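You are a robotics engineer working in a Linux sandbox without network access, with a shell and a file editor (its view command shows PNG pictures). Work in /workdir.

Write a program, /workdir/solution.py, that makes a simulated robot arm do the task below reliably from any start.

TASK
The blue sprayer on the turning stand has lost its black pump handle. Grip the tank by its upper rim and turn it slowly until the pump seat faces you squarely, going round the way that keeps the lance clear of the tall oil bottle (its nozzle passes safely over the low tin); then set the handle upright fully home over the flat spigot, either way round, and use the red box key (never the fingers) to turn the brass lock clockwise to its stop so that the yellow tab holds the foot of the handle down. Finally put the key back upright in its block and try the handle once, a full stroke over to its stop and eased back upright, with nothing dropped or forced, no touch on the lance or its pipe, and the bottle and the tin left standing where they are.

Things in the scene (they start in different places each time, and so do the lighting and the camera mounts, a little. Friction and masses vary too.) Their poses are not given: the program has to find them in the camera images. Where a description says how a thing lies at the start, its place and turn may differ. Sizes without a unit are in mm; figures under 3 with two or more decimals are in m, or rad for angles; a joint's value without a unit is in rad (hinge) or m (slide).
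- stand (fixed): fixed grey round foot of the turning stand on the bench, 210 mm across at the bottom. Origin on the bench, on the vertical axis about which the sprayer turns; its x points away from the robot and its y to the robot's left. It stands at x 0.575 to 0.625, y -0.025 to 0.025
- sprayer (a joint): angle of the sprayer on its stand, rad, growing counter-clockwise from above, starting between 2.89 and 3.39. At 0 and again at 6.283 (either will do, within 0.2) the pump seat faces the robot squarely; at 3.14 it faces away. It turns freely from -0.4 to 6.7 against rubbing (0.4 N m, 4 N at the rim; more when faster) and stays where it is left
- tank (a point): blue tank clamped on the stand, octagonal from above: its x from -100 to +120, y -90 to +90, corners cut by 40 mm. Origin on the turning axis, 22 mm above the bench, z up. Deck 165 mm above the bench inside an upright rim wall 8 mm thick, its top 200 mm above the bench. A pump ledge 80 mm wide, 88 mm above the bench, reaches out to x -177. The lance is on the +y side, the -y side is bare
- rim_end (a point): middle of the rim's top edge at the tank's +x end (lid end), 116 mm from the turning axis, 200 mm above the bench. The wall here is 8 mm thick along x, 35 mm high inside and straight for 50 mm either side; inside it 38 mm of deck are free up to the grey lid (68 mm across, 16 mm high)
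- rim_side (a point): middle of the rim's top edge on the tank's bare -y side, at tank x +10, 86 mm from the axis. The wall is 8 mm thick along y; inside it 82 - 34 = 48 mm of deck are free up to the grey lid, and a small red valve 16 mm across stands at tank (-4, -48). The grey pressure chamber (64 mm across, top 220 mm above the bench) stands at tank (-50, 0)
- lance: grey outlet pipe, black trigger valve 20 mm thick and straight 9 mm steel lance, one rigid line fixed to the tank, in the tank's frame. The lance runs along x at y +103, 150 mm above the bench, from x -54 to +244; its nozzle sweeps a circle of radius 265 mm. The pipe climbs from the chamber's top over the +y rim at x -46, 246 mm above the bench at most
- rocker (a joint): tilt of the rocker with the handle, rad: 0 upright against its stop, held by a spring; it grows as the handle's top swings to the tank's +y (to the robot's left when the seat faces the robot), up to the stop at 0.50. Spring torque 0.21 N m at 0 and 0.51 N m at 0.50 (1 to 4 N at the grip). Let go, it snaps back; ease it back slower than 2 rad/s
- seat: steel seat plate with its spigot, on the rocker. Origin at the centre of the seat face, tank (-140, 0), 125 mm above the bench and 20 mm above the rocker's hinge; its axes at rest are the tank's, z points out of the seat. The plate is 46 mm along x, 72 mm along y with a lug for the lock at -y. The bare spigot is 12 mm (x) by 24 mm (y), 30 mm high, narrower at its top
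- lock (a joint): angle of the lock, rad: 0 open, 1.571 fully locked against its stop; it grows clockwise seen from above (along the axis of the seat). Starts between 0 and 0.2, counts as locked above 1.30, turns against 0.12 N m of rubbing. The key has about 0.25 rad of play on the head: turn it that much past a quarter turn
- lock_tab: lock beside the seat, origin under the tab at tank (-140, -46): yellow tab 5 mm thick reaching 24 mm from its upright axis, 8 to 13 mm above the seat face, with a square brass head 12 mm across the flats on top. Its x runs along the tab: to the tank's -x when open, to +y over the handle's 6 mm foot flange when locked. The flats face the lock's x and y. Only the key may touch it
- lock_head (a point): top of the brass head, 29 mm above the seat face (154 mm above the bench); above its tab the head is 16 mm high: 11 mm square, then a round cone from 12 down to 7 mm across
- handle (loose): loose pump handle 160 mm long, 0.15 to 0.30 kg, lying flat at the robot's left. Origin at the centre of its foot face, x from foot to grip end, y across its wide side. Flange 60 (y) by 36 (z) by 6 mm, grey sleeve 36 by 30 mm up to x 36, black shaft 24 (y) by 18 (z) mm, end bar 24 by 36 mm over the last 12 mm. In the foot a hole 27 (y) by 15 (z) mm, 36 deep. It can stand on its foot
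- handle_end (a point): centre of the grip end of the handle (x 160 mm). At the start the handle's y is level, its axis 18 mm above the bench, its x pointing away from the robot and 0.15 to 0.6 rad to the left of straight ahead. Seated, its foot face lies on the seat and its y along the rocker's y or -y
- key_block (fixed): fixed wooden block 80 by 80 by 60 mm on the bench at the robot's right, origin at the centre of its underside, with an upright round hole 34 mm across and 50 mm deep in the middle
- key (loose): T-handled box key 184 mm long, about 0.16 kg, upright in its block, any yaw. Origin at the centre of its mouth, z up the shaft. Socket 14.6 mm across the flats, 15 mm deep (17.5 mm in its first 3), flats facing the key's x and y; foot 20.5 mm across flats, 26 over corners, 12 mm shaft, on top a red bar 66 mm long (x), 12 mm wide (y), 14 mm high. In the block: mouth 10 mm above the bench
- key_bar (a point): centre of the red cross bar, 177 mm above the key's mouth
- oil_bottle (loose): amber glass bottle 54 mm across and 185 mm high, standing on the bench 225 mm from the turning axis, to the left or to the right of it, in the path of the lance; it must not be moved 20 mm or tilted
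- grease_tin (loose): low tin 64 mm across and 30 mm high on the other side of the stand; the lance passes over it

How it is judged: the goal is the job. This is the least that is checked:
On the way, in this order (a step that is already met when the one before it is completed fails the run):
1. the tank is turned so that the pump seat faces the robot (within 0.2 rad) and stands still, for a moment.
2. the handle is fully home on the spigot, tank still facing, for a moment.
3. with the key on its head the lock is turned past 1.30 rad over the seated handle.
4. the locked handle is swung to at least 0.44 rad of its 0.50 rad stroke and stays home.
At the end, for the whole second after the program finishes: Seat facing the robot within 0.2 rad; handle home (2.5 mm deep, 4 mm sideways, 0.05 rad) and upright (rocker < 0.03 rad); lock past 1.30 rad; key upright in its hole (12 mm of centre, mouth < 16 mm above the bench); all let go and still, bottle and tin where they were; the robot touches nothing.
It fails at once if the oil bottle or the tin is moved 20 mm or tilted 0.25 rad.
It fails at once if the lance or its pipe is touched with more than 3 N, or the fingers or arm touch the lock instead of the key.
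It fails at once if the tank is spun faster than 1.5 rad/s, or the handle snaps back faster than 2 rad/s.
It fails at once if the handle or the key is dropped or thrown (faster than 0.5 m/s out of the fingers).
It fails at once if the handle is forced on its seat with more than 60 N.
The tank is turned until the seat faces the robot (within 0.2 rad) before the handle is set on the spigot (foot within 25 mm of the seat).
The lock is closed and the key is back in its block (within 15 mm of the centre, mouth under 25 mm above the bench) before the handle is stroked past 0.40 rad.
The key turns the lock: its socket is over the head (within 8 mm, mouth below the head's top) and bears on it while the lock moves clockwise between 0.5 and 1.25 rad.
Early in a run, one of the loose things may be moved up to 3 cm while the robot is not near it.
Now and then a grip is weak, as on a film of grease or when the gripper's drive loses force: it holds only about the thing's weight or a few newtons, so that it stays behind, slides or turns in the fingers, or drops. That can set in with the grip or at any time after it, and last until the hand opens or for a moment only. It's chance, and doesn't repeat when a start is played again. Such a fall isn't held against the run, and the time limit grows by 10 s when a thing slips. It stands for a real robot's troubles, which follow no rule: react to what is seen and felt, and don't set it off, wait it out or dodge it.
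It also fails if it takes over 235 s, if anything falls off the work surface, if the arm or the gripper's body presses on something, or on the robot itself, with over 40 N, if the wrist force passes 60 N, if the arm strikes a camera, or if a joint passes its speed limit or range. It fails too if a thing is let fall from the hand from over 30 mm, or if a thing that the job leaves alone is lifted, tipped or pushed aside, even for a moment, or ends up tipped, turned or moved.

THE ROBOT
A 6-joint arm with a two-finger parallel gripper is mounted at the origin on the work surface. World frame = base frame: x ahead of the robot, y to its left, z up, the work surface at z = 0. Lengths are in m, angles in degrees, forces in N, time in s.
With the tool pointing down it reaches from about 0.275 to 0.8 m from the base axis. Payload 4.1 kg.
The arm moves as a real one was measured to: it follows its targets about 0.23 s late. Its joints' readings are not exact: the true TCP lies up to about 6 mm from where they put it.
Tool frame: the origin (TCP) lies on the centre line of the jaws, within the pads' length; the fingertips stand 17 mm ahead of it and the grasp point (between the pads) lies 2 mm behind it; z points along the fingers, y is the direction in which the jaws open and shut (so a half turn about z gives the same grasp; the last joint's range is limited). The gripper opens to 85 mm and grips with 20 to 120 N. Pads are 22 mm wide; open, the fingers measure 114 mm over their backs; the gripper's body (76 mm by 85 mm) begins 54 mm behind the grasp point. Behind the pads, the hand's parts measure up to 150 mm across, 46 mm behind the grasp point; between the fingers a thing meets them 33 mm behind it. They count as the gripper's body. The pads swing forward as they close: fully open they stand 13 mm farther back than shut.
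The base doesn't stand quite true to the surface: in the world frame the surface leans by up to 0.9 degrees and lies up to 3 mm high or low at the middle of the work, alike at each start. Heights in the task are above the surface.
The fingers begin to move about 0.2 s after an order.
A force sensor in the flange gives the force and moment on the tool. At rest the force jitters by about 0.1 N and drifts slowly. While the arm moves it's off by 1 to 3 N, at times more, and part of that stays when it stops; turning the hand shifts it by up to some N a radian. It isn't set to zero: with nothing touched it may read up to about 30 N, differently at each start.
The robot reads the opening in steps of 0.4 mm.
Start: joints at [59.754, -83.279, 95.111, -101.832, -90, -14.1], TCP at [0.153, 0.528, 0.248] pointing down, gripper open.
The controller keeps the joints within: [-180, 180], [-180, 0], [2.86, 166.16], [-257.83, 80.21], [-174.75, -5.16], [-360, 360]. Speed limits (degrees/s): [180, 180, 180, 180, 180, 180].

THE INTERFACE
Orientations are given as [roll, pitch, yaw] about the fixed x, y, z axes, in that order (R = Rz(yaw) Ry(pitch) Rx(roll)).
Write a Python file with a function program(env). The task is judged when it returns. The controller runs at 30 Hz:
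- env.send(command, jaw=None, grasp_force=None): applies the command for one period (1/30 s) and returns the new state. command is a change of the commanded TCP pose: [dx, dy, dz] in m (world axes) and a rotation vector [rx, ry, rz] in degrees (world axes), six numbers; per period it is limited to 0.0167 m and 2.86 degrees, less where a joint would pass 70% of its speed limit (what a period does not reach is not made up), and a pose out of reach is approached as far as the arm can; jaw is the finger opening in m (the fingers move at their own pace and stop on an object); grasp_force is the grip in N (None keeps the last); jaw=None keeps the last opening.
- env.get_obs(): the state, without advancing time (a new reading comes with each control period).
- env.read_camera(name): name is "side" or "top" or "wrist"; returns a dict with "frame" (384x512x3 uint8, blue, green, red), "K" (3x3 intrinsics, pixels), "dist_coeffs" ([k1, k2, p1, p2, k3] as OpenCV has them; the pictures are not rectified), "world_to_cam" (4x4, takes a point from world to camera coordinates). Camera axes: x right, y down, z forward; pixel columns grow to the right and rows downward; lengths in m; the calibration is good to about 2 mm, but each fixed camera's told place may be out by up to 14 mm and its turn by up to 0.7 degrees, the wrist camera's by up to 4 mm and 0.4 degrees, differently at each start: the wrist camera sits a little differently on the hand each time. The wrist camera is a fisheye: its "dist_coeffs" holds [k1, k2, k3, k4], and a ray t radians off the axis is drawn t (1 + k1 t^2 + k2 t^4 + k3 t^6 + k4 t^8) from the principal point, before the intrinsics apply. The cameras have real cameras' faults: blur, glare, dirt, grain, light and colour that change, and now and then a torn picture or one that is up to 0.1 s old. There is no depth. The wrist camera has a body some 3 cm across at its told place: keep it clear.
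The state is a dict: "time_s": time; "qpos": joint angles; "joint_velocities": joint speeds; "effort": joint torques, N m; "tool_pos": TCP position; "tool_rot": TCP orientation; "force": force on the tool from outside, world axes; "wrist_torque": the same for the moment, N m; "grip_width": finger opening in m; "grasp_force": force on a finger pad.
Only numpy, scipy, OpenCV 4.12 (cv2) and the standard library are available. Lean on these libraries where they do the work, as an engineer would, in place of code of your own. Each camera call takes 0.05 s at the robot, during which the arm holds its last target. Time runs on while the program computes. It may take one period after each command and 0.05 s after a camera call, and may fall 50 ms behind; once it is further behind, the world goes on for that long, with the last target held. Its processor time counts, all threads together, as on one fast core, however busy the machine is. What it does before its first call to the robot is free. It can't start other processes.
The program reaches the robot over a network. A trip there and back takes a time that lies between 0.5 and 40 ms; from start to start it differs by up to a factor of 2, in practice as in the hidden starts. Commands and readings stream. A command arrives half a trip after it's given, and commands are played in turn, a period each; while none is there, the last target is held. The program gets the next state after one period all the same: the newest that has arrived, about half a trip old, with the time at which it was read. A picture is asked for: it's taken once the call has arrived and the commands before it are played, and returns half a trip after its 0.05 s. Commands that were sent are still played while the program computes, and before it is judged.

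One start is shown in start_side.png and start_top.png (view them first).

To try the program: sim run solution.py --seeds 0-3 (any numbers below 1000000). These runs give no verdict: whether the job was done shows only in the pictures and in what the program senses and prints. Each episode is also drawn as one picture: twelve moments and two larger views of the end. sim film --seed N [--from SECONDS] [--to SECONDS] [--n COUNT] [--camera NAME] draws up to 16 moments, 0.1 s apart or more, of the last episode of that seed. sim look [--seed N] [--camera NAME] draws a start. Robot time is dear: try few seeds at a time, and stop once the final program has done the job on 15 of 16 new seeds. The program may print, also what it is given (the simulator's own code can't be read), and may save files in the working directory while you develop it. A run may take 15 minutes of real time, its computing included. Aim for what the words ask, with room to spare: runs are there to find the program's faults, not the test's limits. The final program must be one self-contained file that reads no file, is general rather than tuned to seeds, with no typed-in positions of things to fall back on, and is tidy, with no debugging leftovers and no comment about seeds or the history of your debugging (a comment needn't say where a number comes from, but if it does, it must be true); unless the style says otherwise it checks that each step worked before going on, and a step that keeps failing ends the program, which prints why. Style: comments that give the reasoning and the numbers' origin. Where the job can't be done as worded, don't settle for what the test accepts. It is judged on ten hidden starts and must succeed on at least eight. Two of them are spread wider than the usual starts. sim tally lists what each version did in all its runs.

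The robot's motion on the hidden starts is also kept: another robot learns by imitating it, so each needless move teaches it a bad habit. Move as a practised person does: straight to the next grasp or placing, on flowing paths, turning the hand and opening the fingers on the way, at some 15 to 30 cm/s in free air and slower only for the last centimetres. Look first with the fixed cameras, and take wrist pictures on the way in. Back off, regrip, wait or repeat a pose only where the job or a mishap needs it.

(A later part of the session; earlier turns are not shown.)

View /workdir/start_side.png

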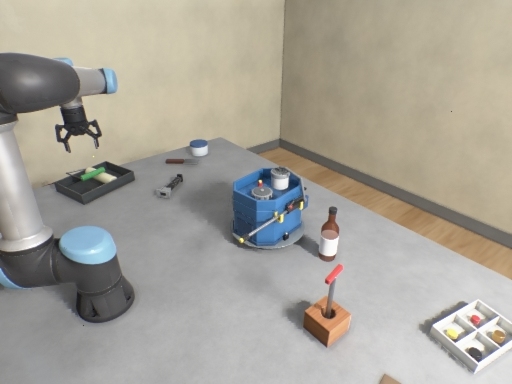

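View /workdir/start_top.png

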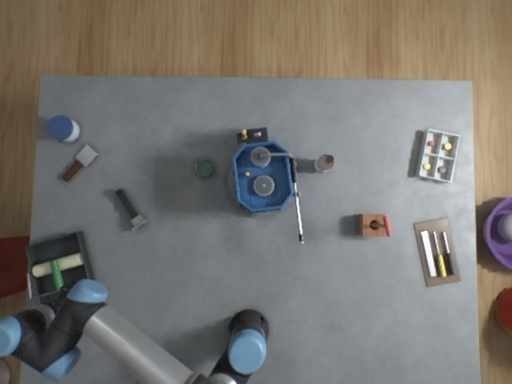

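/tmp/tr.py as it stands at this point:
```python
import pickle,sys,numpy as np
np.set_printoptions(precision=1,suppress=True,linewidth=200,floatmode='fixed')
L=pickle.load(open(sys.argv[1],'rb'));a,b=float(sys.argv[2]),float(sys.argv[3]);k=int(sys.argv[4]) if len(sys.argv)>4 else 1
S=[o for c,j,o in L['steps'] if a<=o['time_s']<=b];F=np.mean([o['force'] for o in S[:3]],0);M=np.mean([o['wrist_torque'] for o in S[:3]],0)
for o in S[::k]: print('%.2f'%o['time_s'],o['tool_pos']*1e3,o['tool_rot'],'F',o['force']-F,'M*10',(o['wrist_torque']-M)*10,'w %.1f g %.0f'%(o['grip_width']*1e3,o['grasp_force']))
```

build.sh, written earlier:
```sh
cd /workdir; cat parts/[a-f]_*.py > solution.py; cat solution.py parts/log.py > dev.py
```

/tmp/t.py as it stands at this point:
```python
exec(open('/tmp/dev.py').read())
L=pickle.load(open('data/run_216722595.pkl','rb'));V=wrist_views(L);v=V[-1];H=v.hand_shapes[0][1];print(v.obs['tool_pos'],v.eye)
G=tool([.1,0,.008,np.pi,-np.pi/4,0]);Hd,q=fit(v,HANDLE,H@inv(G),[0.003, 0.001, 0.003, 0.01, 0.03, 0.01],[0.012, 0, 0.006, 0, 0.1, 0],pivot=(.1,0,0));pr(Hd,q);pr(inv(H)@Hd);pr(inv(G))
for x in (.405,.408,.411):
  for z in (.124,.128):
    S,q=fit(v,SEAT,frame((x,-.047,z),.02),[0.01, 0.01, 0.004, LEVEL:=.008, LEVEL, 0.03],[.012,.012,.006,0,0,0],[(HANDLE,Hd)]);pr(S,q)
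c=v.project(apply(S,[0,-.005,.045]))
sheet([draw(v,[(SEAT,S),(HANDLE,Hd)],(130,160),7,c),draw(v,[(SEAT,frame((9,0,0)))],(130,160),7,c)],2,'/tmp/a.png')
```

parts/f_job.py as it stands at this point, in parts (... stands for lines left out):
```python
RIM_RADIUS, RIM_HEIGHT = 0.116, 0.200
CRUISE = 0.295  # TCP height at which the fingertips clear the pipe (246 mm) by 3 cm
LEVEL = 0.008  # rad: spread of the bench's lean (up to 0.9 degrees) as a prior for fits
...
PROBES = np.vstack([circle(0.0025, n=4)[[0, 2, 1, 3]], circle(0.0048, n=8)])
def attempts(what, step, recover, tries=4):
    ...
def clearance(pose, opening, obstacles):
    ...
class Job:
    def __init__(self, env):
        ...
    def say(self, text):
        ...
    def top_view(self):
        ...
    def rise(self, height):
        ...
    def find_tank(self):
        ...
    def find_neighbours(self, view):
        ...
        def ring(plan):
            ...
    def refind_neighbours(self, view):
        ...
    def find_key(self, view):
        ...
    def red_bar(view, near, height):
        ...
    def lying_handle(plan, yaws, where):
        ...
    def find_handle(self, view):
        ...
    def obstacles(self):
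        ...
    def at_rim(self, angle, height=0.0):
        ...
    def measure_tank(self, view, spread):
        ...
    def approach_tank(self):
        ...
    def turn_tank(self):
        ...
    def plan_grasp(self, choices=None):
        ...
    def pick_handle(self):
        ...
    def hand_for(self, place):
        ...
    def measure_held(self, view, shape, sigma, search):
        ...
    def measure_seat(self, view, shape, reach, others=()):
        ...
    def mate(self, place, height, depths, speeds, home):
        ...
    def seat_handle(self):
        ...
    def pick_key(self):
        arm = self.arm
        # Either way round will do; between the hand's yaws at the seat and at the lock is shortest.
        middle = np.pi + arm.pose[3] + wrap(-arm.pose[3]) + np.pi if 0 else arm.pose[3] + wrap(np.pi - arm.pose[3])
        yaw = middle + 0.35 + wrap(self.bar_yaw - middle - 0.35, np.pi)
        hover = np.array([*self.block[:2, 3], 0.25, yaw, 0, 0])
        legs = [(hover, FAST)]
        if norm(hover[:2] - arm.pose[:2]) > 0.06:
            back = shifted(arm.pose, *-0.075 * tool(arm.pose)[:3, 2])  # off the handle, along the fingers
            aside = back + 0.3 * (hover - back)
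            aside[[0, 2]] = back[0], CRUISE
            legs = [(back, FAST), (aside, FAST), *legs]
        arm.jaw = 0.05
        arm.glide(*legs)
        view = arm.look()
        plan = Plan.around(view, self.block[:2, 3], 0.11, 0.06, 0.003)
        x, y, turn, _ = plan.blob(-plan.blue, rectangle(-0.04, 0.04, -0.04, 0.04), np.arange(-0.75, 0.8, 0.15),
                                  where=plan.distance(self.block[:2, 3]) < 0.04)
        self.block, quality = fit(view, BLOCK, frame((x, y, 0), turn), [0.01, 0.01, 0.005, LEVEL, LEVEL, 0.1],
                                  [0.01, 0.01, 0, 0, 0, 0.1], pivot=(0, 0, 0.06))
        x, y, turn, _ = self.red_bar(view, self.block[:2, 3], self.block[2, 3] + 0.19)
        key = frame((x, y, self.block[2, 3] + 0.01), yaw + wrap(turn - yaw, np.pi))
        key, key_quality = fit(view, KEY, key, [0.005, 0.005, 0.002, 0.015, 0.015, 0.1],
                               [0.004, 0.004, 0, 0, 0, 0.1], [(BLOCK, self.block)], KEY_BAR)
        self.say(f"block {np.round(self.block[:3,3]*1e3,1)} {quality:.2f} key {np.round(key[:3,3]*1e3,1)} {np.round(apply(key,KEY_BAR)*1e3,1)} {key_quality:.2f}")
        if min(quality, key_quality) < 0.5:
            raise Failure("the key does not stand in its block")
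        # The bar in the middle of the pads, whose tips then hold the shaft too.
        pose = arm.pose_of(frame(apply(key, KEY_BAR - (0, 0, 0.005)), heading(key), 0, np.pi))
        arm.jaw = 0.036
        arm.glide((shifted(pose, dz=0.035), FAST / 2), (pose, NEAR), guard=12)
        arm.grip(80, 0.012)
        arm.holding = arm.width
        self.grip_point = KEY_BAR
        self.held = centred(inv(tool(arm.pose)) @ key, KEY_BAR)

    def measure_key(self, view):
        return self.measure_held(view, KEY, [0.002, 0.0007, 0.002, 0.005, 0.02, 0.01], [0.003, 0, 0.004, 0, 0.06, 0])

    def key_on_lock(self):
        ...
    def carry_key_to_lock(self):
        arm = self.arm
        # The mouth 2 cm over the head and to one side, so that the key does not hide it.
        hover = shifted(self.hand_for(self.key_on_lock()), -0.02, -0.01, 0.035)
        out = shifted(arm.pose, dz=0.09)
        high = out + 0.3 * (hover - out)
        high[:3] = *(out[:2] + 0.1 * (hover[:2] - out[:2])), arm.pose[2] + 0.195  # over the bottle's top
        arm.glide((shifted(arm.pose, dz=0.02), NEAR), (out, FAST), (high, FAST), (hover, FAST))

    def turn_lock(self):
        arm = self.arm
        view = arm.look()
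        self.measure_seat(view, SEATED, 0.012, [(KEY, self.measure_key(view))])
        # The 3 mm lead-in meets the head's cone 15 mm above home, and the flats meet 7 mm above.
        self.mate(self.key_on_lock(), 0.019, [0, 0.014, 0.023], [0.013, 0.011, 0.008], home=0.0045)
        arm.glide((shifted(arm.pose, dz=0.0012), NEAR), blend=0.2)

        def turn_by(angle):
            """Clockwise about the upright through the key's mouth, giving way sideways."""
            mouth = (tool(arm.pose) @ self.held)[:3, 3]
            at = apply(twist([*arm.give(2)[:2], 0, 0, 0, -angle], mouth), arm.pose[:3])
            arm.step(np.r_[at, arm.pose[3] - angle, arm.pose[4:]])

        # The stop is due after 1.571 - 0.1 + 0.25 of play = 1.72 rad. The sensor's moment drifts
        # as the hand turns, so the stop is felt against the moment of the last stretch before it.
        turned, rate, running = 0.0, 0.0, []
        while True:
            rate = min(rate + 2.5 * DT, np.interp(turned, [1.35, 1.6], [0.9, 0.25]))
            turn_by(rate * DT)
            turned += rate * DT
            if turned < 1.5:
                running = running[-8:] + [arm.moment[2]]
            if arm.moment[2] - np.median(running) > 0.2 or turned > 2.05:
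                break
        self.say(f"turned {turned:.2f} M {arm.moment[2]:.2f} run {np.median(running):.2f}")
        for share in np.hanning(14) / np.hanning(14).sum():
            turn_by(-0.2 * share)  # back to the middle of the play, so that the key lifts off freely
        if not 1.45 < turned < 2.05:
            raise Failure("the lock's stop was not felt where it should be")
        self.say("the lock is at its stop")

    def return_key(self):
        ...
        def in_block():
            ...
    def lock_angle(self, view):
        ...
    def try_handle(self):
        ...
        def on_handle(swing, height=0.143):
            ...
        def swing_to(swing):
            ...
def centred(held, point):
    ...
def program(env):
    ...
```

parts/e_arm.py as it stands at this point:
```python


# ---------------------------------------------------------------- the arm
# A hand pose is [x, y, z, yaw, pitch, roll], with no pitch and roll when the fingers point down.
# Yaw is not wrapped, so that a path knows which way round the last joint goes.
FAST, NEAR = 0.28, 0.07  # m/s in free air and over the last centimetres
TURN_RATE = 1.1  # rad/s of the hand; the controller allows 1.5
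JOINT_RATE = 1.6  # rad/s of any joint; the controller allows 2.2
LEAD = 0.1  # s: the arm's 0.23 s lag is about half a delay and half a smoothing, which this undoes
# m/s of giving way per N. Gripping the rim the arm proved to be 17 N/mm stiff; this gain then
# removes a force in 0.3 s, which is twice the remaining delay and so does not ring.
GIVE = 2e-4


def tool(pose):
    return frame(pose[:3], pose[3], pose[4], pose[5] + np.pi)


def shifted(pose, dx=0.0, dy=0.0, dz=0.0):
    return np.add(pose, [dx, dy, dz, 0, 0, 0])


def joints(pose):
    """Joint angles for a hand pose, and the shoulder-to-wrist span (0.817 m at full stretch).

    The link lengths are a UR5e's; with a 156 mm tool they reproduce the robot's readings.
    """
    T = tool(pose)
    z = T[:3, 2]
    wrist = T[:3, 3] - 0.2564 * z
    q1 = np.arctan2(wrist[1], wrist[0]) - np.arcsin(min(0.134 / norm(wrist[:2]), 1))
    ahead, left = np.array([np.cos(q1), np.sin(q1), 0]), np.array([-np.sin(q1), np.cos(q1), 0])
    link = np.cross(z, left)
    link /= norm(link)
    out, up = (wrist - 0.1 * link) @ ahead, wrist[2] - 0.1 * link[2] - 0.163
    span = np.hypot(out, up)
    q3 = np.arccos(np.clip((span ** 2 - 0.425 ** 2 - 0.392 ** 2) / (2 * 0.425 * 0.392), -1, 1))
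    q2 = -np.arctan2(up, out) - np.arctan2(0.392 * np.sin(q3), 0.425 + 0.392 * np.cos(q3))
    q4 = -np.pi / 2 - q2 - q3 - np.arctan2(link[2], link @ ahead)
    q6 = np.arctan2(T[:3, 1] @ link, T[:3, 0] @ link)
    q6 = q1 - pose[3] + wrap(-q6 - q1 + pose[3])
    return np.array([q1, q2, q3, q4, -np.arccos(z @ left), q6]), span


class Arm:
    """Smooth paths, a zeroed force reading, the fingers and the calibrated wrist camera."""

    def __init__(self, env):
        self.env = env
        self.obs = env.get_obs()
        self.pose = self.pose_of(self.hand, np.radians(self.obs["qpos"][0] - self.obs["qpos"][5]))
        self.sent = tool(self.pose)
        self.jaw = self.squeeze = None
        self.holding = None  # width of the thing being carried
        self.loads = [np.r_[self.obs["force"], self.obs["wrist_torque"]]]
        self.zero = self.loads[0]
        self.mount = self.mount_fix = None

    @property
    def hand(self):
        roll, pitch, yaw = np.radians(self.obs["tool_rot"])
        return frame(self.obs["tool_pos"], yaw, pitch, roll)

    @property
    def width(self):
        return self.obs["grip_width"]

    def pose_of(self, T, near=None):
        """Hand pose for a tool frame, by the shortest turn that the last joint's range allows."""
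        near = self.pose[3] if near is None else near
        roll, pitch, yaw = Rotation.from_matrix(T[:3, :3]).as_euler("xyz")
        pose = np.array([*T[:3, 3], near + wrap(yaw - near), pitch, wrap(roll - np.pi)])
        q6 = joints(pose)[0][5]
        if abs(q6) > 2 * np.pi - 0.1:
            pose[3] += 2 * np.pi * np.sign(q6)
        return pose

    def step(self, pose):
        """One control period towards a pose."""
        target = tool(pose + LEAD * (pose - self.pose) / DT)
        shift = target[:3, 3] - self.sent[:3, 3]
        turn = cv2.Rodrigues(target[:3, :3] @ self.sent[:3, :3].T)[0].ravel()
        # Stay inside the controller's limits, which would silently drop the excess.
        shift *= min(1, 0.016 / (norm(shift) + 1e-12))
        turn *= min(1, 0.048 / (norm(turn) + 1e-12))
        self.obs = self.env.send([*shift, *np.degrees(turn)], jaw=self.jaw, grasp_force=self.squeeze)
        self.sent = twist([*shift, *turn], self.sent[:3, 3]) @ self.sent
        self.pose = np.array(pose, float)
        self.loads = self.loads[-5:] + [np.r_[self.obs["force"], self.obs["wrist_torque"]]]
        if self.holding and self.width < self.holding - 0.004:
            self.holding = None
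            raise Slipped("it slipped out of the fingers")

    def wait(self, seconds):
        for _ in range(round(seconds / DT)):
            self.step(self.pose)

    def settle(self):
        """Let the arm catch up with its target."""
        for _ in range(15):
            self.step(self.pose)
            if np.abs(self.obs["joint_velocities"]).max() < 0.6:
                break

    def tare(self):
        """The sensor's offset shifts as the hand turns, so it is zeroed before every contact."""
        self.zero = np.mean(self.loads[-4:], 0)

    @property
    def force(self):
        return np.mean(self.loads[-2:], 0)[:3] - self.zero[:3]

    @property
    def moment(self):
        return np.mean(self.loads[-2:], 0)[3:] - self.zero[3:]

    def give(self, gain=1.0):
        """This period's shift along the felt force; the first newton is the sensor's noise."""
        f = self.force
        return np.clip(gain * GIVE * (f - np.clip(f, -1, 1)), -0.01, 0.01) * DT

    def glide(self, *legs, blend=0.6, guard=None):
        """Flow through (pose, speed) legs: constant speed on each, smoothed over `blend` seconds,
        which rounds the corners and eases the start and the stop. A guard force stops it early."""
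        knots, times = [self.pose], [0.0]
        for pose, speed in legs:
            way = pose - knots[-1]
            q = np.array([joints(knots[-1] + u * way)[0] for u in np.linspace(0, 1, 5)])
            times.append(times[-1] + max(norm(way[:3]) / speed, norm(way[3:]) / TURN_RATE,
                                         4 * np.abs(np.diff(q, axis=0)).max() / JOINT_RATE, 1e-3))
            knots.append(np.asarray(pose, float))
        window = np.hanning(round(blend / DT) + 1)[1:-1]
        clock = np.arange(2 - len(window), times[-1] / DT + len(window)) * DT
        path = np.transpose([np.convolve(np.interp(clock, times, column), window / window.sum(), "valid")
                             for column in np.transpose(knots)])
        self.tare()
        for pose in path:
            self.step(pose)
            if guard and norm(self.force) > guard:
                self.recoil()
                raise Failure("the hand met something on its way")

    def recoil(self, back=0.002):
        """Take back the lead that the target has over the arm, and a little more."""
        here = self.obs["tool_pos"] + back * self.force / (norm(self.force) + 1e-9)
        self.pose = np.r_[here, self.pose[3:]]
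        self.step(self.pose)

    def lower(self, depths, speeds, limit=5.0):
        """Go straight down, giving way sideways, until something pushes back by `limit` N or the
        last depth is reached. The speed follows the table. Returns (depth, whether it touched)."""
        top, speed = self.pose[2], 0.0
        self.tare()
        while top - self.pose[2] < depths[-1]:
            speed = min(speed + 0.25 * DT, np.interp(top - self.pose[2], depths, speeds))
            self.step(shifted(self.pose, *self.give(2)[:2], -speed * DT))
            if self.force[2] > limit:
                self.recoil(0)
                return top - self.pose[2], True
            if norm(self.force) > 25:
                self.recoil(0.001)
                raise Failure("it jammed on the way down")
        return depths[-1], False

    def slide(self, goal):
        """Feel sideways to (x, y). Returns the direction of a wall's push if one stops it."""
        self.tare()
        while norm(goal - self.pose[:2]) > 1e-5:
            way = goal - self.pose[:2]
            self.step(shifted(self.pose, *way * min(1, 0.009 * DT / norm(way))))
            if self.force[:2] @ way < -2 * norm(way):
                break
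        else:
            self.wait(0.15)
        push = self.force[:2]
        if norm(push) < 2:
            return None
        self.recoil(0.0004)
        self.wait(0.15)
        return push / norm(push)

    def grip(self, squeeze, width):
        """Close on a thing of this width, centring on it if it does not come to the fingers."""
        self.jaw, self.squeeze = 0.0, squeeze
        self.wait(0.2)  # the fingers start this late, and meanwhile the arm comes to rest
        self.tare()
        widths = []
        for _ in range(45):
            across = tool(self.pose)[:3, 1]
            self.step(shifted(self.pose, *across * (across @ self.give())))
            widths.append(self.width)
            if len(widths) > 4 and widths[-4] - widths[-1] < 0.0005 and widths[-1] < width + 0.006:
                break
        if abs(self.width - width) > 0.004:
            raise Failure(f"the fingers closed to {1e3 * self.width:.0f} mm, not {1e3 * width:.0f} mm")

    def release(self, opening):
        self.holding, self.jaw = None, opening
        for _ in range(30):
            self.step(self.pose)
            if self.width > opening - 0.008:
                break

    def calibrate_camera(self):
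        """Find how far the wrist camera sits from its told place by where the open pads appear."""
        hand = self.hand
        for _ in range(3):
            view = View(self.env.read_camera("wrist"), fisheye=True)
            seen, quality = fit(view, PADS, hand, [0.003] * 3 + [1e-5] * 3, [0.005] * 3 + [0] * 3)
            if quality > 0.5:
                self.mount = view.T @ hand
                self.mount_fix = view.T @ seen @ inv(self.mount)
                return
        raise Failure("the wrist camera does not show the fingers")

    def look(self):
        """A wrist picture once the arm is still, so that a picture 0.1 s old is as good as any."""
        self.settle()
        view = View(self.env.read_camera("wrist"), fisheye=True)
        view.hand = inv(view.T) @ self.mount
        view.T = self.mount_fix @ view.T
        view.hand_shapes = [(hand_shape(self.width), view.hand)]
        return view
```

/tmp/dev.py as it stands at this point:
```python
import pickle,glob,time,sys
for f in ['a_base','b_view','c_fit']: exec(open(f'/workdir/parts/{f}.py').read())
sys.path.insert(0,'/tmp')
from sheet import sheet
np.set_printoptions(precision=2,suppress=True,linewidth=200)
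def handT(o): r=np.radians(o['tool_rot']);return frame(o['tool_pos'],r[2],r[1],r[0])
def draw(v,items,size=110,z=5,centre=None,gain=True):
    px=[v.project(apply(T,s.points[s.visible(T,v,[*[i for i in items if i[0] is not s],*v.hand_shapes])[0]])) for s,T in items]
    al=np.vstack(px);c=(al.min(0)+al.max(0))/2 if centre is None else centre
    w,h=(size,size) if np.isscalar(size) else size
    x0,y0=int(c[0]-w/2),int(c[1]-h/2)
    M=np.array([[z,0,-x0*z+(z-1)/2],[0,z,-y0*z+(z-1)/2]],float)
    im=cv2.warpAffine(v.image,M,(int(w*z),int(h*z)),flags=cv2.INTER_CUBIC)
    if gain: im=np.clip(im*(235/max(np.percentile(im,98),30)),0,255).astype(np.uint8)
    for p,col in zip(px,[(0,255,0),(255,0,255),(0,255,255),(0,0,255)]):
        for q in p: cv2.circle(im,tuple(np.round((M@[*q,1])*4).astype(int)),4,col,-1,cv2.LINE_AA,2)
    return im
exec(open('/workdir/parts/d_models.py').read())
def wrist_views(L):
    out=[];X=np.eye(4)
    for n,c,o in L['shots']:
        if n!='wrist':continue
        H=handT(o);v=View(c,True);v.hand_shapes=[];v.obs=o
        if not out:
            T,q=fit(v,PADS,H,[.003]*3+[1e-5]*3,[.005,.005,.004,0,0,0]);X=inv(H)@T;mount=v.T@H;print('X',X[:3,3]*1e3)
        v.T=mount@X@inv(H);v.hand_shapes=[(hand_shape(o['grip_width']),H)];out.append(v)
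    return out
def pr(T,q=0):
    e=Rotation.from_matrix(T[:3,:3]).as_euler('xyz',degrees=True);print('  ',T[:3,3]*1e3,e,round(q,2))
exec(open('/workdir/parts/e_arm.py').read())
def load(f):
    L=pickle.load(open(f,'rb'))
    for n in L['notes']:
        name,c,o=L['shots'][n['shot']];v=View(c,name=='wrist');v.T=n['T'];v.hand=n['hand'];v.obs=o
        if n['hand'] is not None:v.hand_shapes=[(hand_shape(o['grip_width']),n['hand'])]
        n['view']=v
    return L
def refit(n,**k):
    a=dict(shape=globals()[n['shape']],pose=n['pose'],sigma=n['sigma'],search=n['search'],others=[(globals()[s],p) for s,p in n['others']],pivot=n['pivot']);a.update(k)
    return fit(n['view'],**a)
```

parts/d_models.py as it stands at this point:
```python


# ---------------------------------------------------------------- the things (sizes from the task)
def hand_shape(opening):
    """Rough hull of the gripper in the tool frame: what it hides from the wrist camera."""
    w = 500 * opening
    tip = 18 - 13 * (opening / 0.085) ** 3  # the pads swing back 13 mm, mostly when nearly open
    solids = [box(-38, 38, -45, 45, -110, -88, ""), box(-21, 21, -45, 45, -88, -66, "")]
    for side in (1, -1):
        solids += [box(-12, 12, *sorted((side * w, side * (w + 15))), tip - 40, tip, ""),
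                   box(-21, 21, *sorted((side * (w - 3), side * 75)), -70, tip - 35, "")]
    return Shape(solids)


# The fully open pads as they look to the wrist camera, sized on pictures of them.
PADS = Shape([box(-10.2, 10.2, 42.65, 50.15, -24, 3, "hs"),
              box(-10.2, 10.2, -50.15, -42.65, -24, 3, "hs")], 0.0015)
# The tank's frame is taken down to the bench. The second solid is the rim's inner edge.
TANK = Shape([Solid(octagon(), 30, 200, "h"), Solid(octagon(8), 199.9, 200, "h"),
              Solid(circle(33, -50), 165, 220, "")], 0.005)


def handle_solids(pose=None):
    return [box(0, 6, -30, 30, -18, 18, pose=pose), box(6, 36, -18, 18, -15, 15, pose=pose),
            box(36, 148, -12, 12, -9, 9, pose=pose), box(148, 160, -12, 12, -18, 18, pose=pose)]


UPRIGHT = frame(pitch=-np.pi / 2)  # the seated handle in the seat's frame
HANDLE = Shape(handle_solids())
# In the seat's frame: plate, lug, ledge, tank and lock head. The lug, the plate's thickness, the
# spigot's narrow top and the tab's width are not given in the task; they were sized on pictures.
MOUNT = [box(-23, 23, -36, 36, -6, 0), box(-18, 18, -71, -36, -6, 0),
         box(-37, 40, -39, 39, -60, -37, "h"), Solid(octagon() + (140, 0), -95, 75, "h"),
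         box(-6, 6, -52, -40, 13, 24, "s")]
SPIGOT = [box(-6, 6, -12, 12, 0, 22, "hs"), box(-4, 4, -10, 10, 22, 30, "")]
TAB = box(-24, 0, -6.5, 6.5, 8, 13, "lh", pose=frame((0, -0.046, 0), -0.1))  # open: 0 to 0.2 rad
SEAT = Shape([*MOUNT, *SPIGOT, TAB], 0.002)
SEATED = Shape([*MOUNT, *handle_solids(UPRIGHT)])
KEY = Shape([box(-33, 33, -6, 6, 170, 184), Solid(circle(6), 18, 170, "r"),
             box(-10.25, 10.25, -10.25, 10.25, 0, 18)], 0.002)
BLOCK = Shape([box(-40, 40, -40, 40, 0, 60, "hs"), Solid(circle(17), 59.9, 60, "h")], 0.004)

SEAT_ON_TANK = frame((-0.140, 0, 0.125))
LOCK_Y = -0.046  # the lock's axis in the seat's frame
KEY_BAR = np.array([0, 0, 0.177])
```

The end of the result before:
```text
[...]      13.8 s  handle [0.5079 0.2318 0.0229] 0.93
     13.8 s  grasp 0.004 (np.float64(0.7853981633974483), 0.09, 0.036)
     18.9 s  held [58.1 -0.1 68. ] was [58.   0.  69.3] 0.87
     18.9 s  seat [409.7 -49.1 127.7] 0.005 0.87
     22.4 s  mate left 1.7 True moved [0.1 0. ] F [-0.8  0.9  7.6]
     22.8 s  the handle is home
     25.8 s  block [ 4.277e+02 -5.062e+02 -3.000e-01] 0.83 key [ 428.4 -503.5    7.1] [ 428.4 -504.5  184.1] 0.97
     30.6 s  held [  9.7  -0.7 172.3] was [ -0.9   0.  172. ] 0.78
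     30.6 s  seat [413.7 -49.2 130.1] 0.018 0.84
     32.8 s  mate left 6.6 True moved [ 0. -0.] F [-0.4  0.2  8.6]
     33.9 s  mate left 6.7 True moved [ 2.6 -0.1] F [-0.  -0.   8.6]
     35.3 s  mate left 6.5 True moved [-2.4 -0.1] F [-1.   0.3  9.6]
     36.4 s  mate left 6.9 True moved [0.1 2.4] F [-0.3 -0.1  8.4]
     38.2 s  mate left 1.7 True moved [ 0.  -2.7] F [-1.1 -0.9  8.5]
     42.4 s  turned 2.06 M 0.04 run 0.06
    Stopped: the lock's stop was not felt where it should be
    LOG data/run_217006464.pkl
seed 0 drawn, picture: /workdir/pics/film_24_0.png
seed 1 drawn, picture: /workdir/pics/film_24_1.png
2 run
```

```bash
cd /workdir; cat > /tmp/t.py <<'E'
exec(open('/tmp/dev.py').read())
ims=[]
for f in ['data/run_217047879.pkl','data/run_217006464.pkl']:
    L=load(f);N=L['notes'];k,s=N[-2:];v=k['view']
    c=v.project(apply(s['out'][0],[0,-.03,.1]))
    ims+=[draw(v,[(SEATED,s['out'][0]),(KEY,k['out'][0])],(85,110),7,c),draw(v,[(KEY,k['pose'])],(85,110),7,c),draw(v,[(SEAT,frame((9,0,0)))],(85,110),7,c)]
sheet(ims,3,'/tmp/a.png')
E
python3 /tmp/t.py; python3 /tmp/tr.py data/run_217006464.pkl 38.0 43 4
```

View /tmp/a.png

```text
38.02 [413.7 -98.1 319.8] [180.0   3.3 -94.6] F [ 0.1 -0.0 -0.1] M*10 [ 0.5 -0.8 -0.0] w 11.1 g 78
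38.16 [413.7 -98.1 318.5] [180.0   3.3 -94.7] F [-0.4 -0.2  4.0] M*10 [-0.4  2.2  0.2] w 11.1 g 78
38.29 [413.6 -98.2 317.5] [180.0   3.3 -94.7] F [ 0.1 -1.1  0.1] M*10 [-2.9  3.8  0.4] w 11.1 g 78
38.42 [413.6 -98.2 318.3] [180.0   3.3 -94.7] F [ 0.1 -0.9 -0.8] M*10 [-2.3  2.2  0.2] w 11.1 g 78
38.56 [413.7 -98.2 319.1] [180.0   3.3 -95.1] F [ 0.6  0.3 -0.7] M*10 [-0.3  0.2  0.0] w 11.1 g 78
38.69 [413.6 -98.2 319.3] [180.0   3.3 -97.6] F [ 0.4  0.2 -0.4] M*10 [-0.7  0.5  0.2] w 11.1 g 78
38.83 [413.6 -98.2 319.4] [ 180.0    3.3 -102.6] F [0.9 0.1 0.2] M*10 [-1.5  2.4  0.2] w 11.1 g 78
38.96 [413.5 -98.1 319.4] [ 180.0    3.3 -109.1] F [0.4 0.7 0.4] M*10 [-2.8  4.4  0.3] w 11.1 g 78
39.09 [413.5 -98.0 319.4] [ 180.0    3.3 -115.9] F [0.3 1.7 1.1] M*10 [-3.1  6.4  0.4] w 11.1 g 78
39.23 [413.5 -97.9 319.5] [ 180.0    3.3 -122.7] F [0.9 1.8 1.5] M*10 [-3.4  8.3  0.4] w 11.1 g 78
39.36 [413.4 -97.8 319.4] [ 180.0    3.2 -129.6] F [1.0 1.6 1.0] M*10 [-3.9 10.0  0.6] w 11.1 g 78
39.49 [413.5 -97.7 319.4] [ 180.0    3.2 -136.5] F [1.7 1.6 1.5] M*10 [-4.4 11.5  0.5] w 11.1 g 78
39.62 [413.5 -97.5 319.5] [-180.0    3.2 -143.3] F [2.9 1.0 1.9] M*10 [-4.2 12.7  0.6] w 11.1 g 78
39.76 [413.6 -97.4 319.4] [-180.0    3.2 -150.2] F [3.1 1.7 2.6] M*10 [-4.0 14.3  0.6] w 11.1 g 78
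39.89 [413.7 -97.3 319.4] [-180.0    3.2 -157.1] F [3.1 0.8 1.6] M*10 [-4.0 15.8  0.7] w 11.1 g 78
40.02 [413.9 -97.2 319.4] [-180.0    3.2 -164.0] F [4.2 0.1 1.5] M*10 [-3.9 17.4  0.7] w 11.1 g 78
40.16 [414.1 -97.1 319.4] [-180.0    3.2 -170.8] F [3.9 1.3 2.3] M*10 [-3.7 19.8  0.7] w 11.1 g 78
40.29 [414.3 -97.0 319.3] [-180.0    3.2 -176.9] F [4.5 0.6 2.4] M*10 [-2.9 21.9  0.9] w 11.1 g 78
40.42 [414.5 -96.9 319.3] [-180.0    3.2  178.6] F [4.9 0.4 2.4] M*10 [-1.5 23.6  0.7] w 11.1 g 78
40.56 [414.7 -96.9 319.3] [-180.0    3.2  175.4] F [ 4.3 -0.2  2.2] M*10 [-0.3 25.5  0.8] w 11.1 g 78
40.69 [415.0 -96.8 319.3] [-180.0    3.2  173.2] F [5.6 0.5 1.5] M*10 [ 1.7 19.4  0.7] w 11.1 g 78
40.83 [415.3 -96.8 319.3] [-180.0    3.2  171.2] F [6.2 1.1 2.0] M*10 [ 2.4 20.7  0.7] w 11.1 g 78
40.96 [415.5 -96.8 319.2] [-180.0    3.2  169.3] F [5.9 0.7 2.2] M*10 [ 3.2 21.7  0.8] w 11.1 g 78
41.09 [415.8 -96.7 319.2] [-180.0    3.2  167.4] F [5.9 1.0 2.0] M*10 [ 4.1 22.5  0.8] w 11.1 g 78
41.23 [416.1 -96.7 319.2] [-180.0    3.2  165.5] F [5.5 0.5 2.2] M*10 [ 4.8 24.1  0.7] w 11.1 g 78
41.36 [416.4 -96.6 319.2] [-180.0    3.2  163.6] F [5.6 0.9 2.6] M*10 [ 6.1 24.4  0.8] w 11.1 g 78
41.49 [416.7 -96.6 319.2] [-180.0    3.2  161.6] F [5.3 1.0 2.7] M*10 [ 7.0 24.8  0.8] w 11.1 g 78
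41.62 [417.0 -96.6 319.2] [-180.0    3.2  159.7] F [6.1 0.6 1.6] M*10 [ 7.6 22.8  0.8] w 11.1 g 78
41.76 [417.3 -96.6 319.2] [-180.0    3.2  157.8] F [6.7 0.5 2.2] M*10 [ 7.7 20.1  0.6] w 11.1 g 78
41.89 [417.7 -96.5 319.2] [-180.0    3.2  155.9] F [7.3 0.3 1.6] M*10 [ 8.1 18.0  0.6] w 11.1 g 78
42.02 [418.0 -96.5 319.2] [-180.0    3.2  154.0] F [7.3 0.6 1.5] M*10 [ 6.9 19.0  0.5] w 11.1 g 78
42.16 [418.4 -96.6 319.2] [-179.9    3.2  152.1] F [ 6.9 -0.7  2.2] M*10 [ 6.5 20.3  0.6] w 11.1 g 78
42.29 [418.7 -96.6 319.2] [-179.9    3.2  150.2] F [ 7.0 -1.0  2.7] M*10 [ 6.1 21.7  0.4] w 11.1 g 78
42.42 [419.1 -96.6 319.2] [-179.9    3.2  148.3] F [ 6.5 -0.5  2.3] M*10 [ 5.8 23.1  0.6] w 11.1 g 78
42.56 [419.4 -96.6 319.2] [-179.9    3.2  148.2] F [ 6.1 -0.4  2.2] M*10 [ 5.8 24.2  0.3] w 11.1 g 78
42.69 [419.7 -96.6 319.2] [-179.9    3.2  152.4] F [ 6.7 -0.5  2.7] M*10 [ 6.2 22.5  0.3] w 11.1 g 79
42.83 [419.9 -96.6 319.3] [-179.9    3.2  157.2] F [ 6.0 -0.2  2.7] M*10 [ 4.9 23.6  0.4] w 11.1 g 79
```

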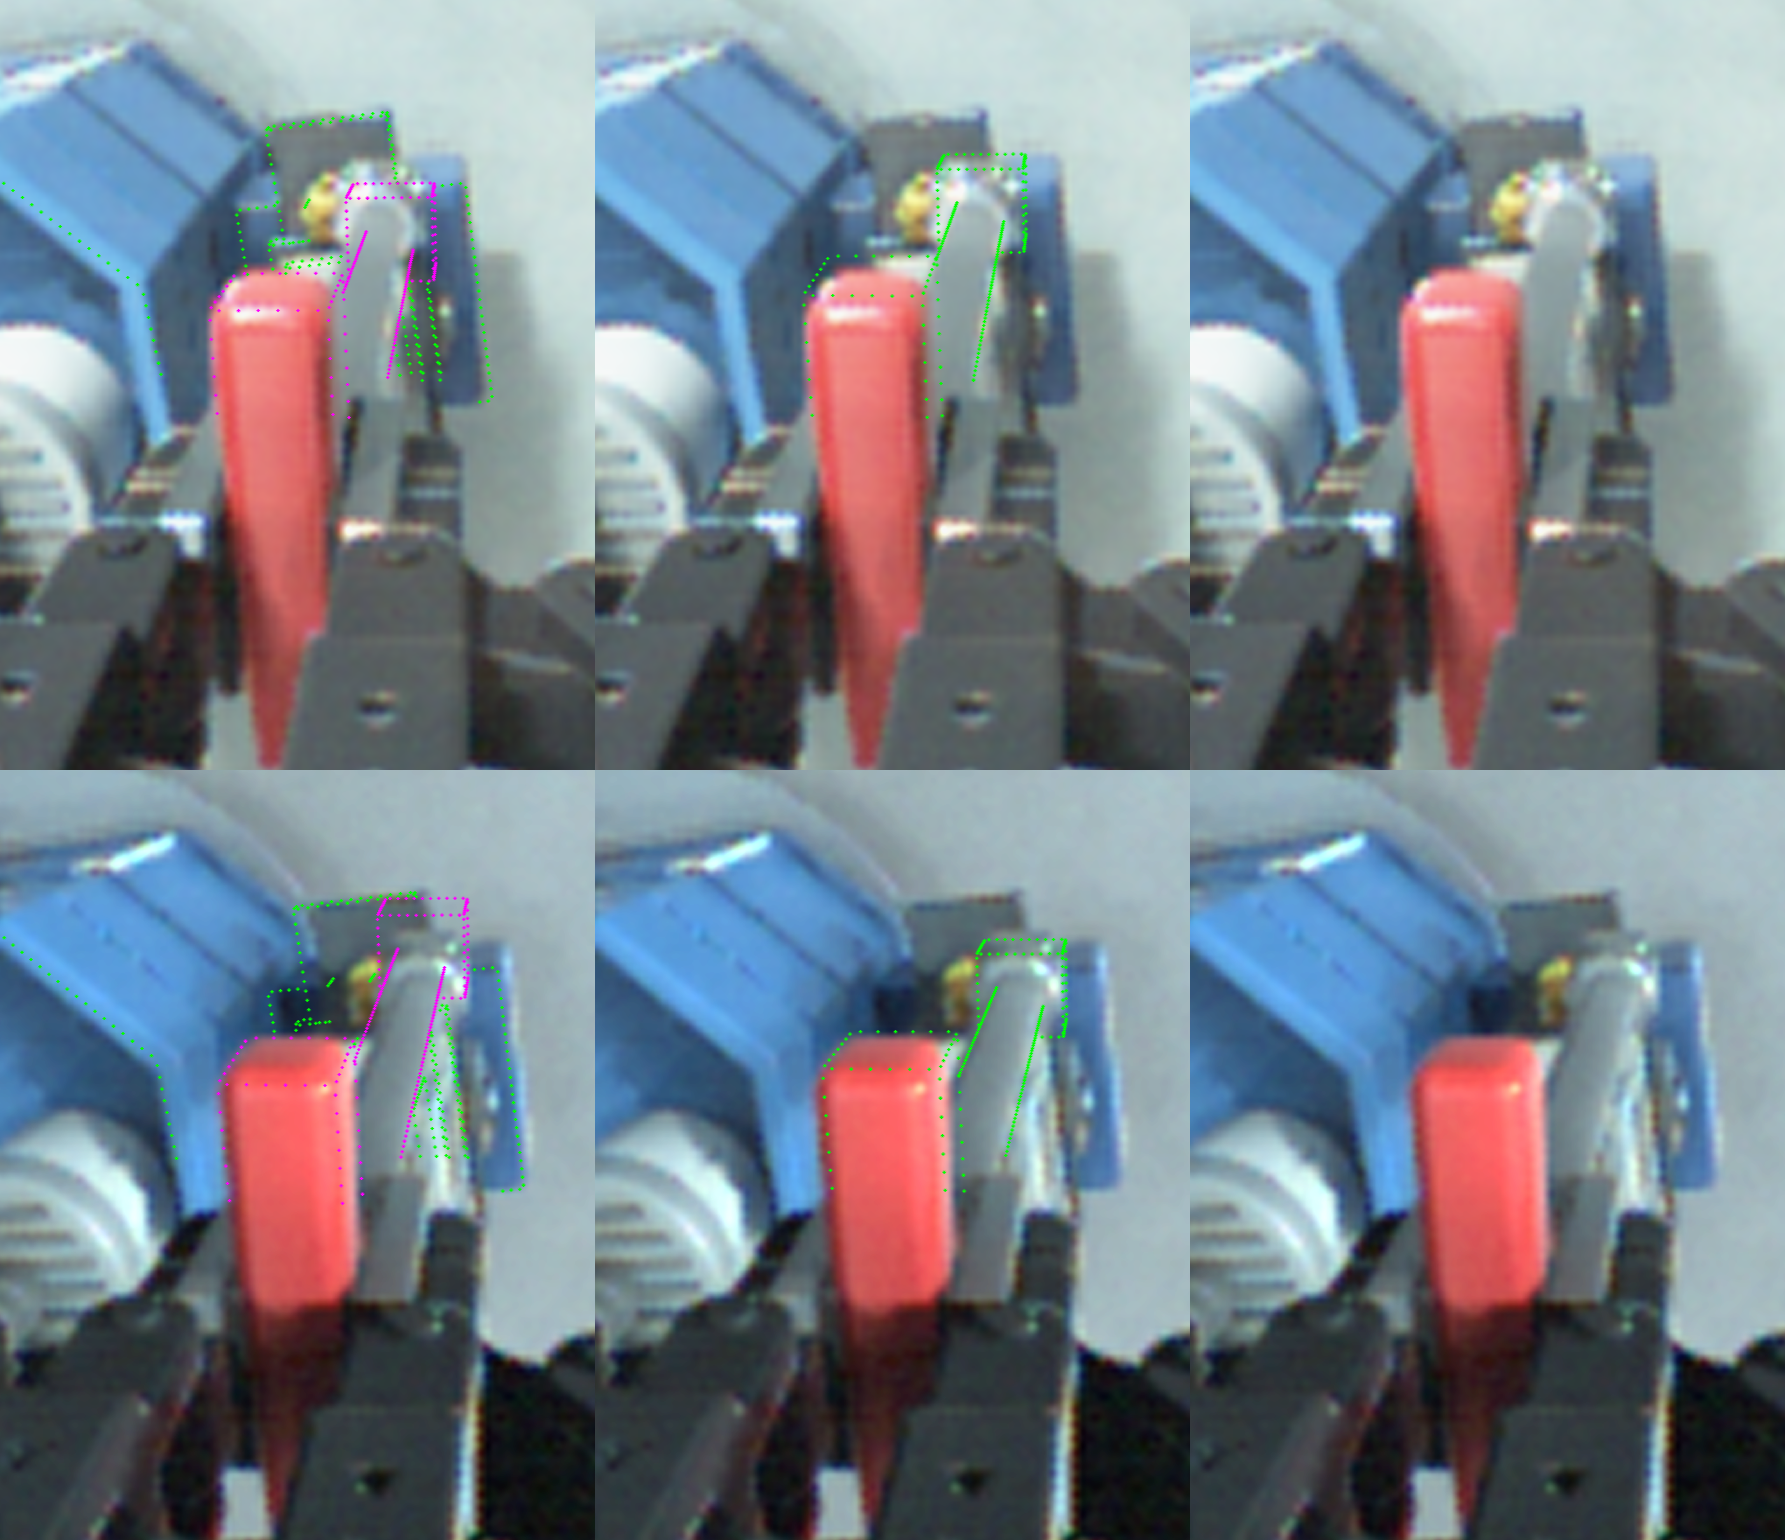

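```bash
cd /workdir; python3 - <<'E'
exec(open('/tmp/ed.py').read())
f='f_job.py'
sub(f,'''        x, y, turn, _ = self.red_bar(view, self.block[:2, 3], self.block[2, 3] + 0.19)
        key = frame((x, y, self.block[2, 3] + 0.01), yaw + wrap(turn - yaw, np.pi))
        key, key_quality = fit(view, KEY, key, [0.005, 0.005, 0.002, 0.015, 0.015, 0.1],
                               [0.004, 0.004, 0, 0, 0, 0.1], [(BLOCK, self.block)], KEY_BAR)
''','''        # The mouth is out of sight in the middle of the hole; the bar shows the yaw and any lean.
        self.block = frame(apply(self.block, (0, 0, 0.06)) - (0, 0, 0.06), heading(self.block))
        turn = self.red_bar(view, self.block[:2, 3], self.block[2, 3] + 0.181)[2]
        key = frame(apply(self.block, (0, 0, 0.01)), yaw + wrap(turn - yaw, np.pi))
        key, key_quality = fit(view, KEY, key, [0.0005, 0.0005, 0.001, 0.02, 0.02, 0.1],
                               [0, 0, 0, 0.035, 0.035, 0.12], [(BLOCK, self.block)])
''')
sub(f,'''        return self.measure_held(view, KEY, [0.002, 0.0007, 0.002, 0.005, 0.02, 0.01], [0.003, 0, 0.004, 0, 0.06, 0])''',
'''        keep = self.held
        self.measure_held(view, KEY, [1e-4, 0.0007, 0.01, 1e-4, 1e-4, 0.01], [0, 0, 0.015, 0, 0, 0])
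        self.held = keep
        return view.hand @ self.held''')
sub(f,'-0.02, -0.01, 0.035)','-0.04, -0.01, 0.035)')
sub(f,'twist([*arm.give(2)[:2], 0, 0, 0, -angle], mouth)','twist([*arm.give(2, 10)[:2], 0, 0, 0, -angle], mouth)')
sub('e_arm.py','''    def give(self, gain=1.0):
        """This period's shift along the felt force; the first newton is the sensor's noise."""
        f = self.force
        return np.clip(gain * GIVE * (f - np.clip(f, -1, 1)), -0.01, 0.01) * DT''','''    def give(self, gain=1.0, noise=1.0):
        """This period's shift along the felt force, less what may be the sensor's own error."""
        f = self.force
        return np.clip(gain * GIVE * (f - np.clip(f, -noise, noise)), -0.01, 0.01) * DT''')
sub('d_models.py','SEATED = Shape([*MOUNT, *handle_solids(UPRIGHT)])','SEATED = Shape([*MOUNT, *handle_solids(UPRIGHT)])\nUNLOCKED = Shape([*MOUNT, TAB], 0.002)')
sub(f,'self.measure_seat(view, SEATED, 0.012, [(KEY, self.measure_key(view))])','self.measure_seat(view, UNLOCKED, 0.012, [(KEY, self.measure_key(view)), (HANDLE, self.seat @ UPRIGHT)])')
E
sh build.sh;  sim run dev.py --seeds 0-1 > /tmp/out.txt; cat /tmp/out.txt
```

```text
seed 0: ran (54.33 s, 0.27 s of it while the program computed)
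  peaks (forces smoothed over 0.04 s; joint_speed as a share of its limit): {'wrist_N': 12.11, 'joint_speed': 0.46}
  printed:
      3.0 s  tank at [ 0.5626 -0.0174  0.2033] angle 2.908
     10.9 s  tank at [ 0.5627 -0.0188  0.2025] angle 6.261 [-0.14488617 -0.47322704 -3.39995121]
     10.9 s  the seat faces the robot
     10.9 s  grasp 0.057 (np.float64(0.7853981633974483), 0.09, 0.046)
     14.1 s  handle [0.331  0.3411 0.0219] 0.85
     14.1 s  grasp 0.057 (np.float64(0.7853981633974483), 0.09, 0.046)
     19.4 s  held [58.3 -0.5 66.3] was [58.  -0.  69.3] 0.96
     19.4 s  seat [424.1 -14.3 127.6] -0.017 0.93
     23.0 s  mate left 1.9 True moved [0.1 0. ] F [-1.2  1.2  7.1]
     23.3 s  the handle is home
     26.1 s  block [ 550.  -424.1    3.7] 0.85 key [ 549.9 -424.4   13.2] [ 547.1 -423.   190.2] 0.86
     30.8 s  held [-2.200e+00 -1.000e-01  1.718e+02] was [ -2.2   0.  172. ] 0.77
     30.8 s  seat [423.9 -12.4 125.9] -0.015 0.90
     33.1 s  mate left 9.0 True moved [ 0.1 -0. ] F [-0.6  0.3  9.8]
     34.1 s  mate left 9.3 True moved [ 2.4 -0. ] F [-0.5  0.1  8.5]
     35.7 s  mate left 9.3 True moved [2.1 0.1] F [0.6 0.6 8. ]
     37.6 s  mate left 9.2 True moved [2.3 0.6] F [-0.  -0.4  9.2]
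     39.5 s  mate left 9.2 True moved [ 2.  -1.5] F [0.6 0.  7.6]
     41.2 s  mate left 9.2 True moved [ 2.6 -0.5] F [-0.8 -0.3  7.6]
     42.9 s  mate left 9.2 True moved [2.4 0.7] F [-0.6 -0.   9.9]
     44.7 s  mate left 9.1 True moved [1.9 1.5] F [-0.  -0.7  9.9]
     46.1 s  mate left 9.3 True moved [-3.2  3.1] F [-0.4 -0.2  8.3]
     47.9 s  mate left 9.1 True moved [-3.3  2.9] F [ 0.   0.7 11. ]
     49.8 s  mate left 9.3 True moved [-3.   2.5] F [-0.6 -0.1  8.2]
     51.5 s  mate left 9.3 True moved [ 0.1 -4.7] F [-0.4  0.8  9.3]
     53.0 s  mate left 9.3 True moved [ 0.7 -4.3] F [-1.3  0.1  9.3]
    Stopped: it would not go on
    LOG data/run_217326324.pkl
seed 1: ran (40.0 s, 0.3 s of it while the program computed)
  peaks (forces smoothed over 0.04 s; joint_speed as a share of its limit): {'wrist_N': 24.97, 'joint_speed': 0.47}
  printed:
      3.1 s  tank at [ 0.5508 -0.0465  0.2015] angle 3.365
     11.0 s  tank at [ 0.5442 -0.0424  0.1987] angle 0.020 [-2.03090469 -1.63687555 -3.13570283]
     11.0 s  the seat faces the robot
     11.0 s  grasp 0.007 (np.float64(0.7853981633974483), 0.1, 0.036)
     13.9 s  handle [0.508  0.2318 0.023 ] 0.91
     13.9 s  grasp 0.004 (np.float64(0.7853981633974483), 0.09, 0.036)
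     19.0 s  held [58.1 -0.1 68.2] was [58.  -0.  69.3] 0.86
     19.0 s  seat [409.5 -49.1 127.8] 0.005 0.89
     22.5 s  mate left 1.6 True moved [0. 0.] F [-0.5  0.5  7. ]
     22.9 s  the handle is home
     25.9 s  block [ 4.278e+02 -5.063e+02 -4.000e-01] 0.84 key [ 427.6 -506.1    8.6] [ 428.2 -504.8  185.6] 0.94
     30.7 s  held [1.300e+00 1.000e-01 1.705e+02] was [  1.4  -0.  172. ] 0.70
     30.7 s  seat [410.7 -48.6 126.4] 0.011 0.91
     34.1 s  mate left -2.6 True moved [ 0.1 -0.1] F [-0.3 -0.2  8.8]
     38.2 s  turned 2.06 M 0.25 run 0.18
    Stopped: the lock's stop was not felt where it should be
    LOG data/run_217262406.pkl
seed 0 drawn, picture: /workdir/pics/film_26_0.png
seed 1 drawn, picture: /workdir/pics/film_26_1.png
2 run
```

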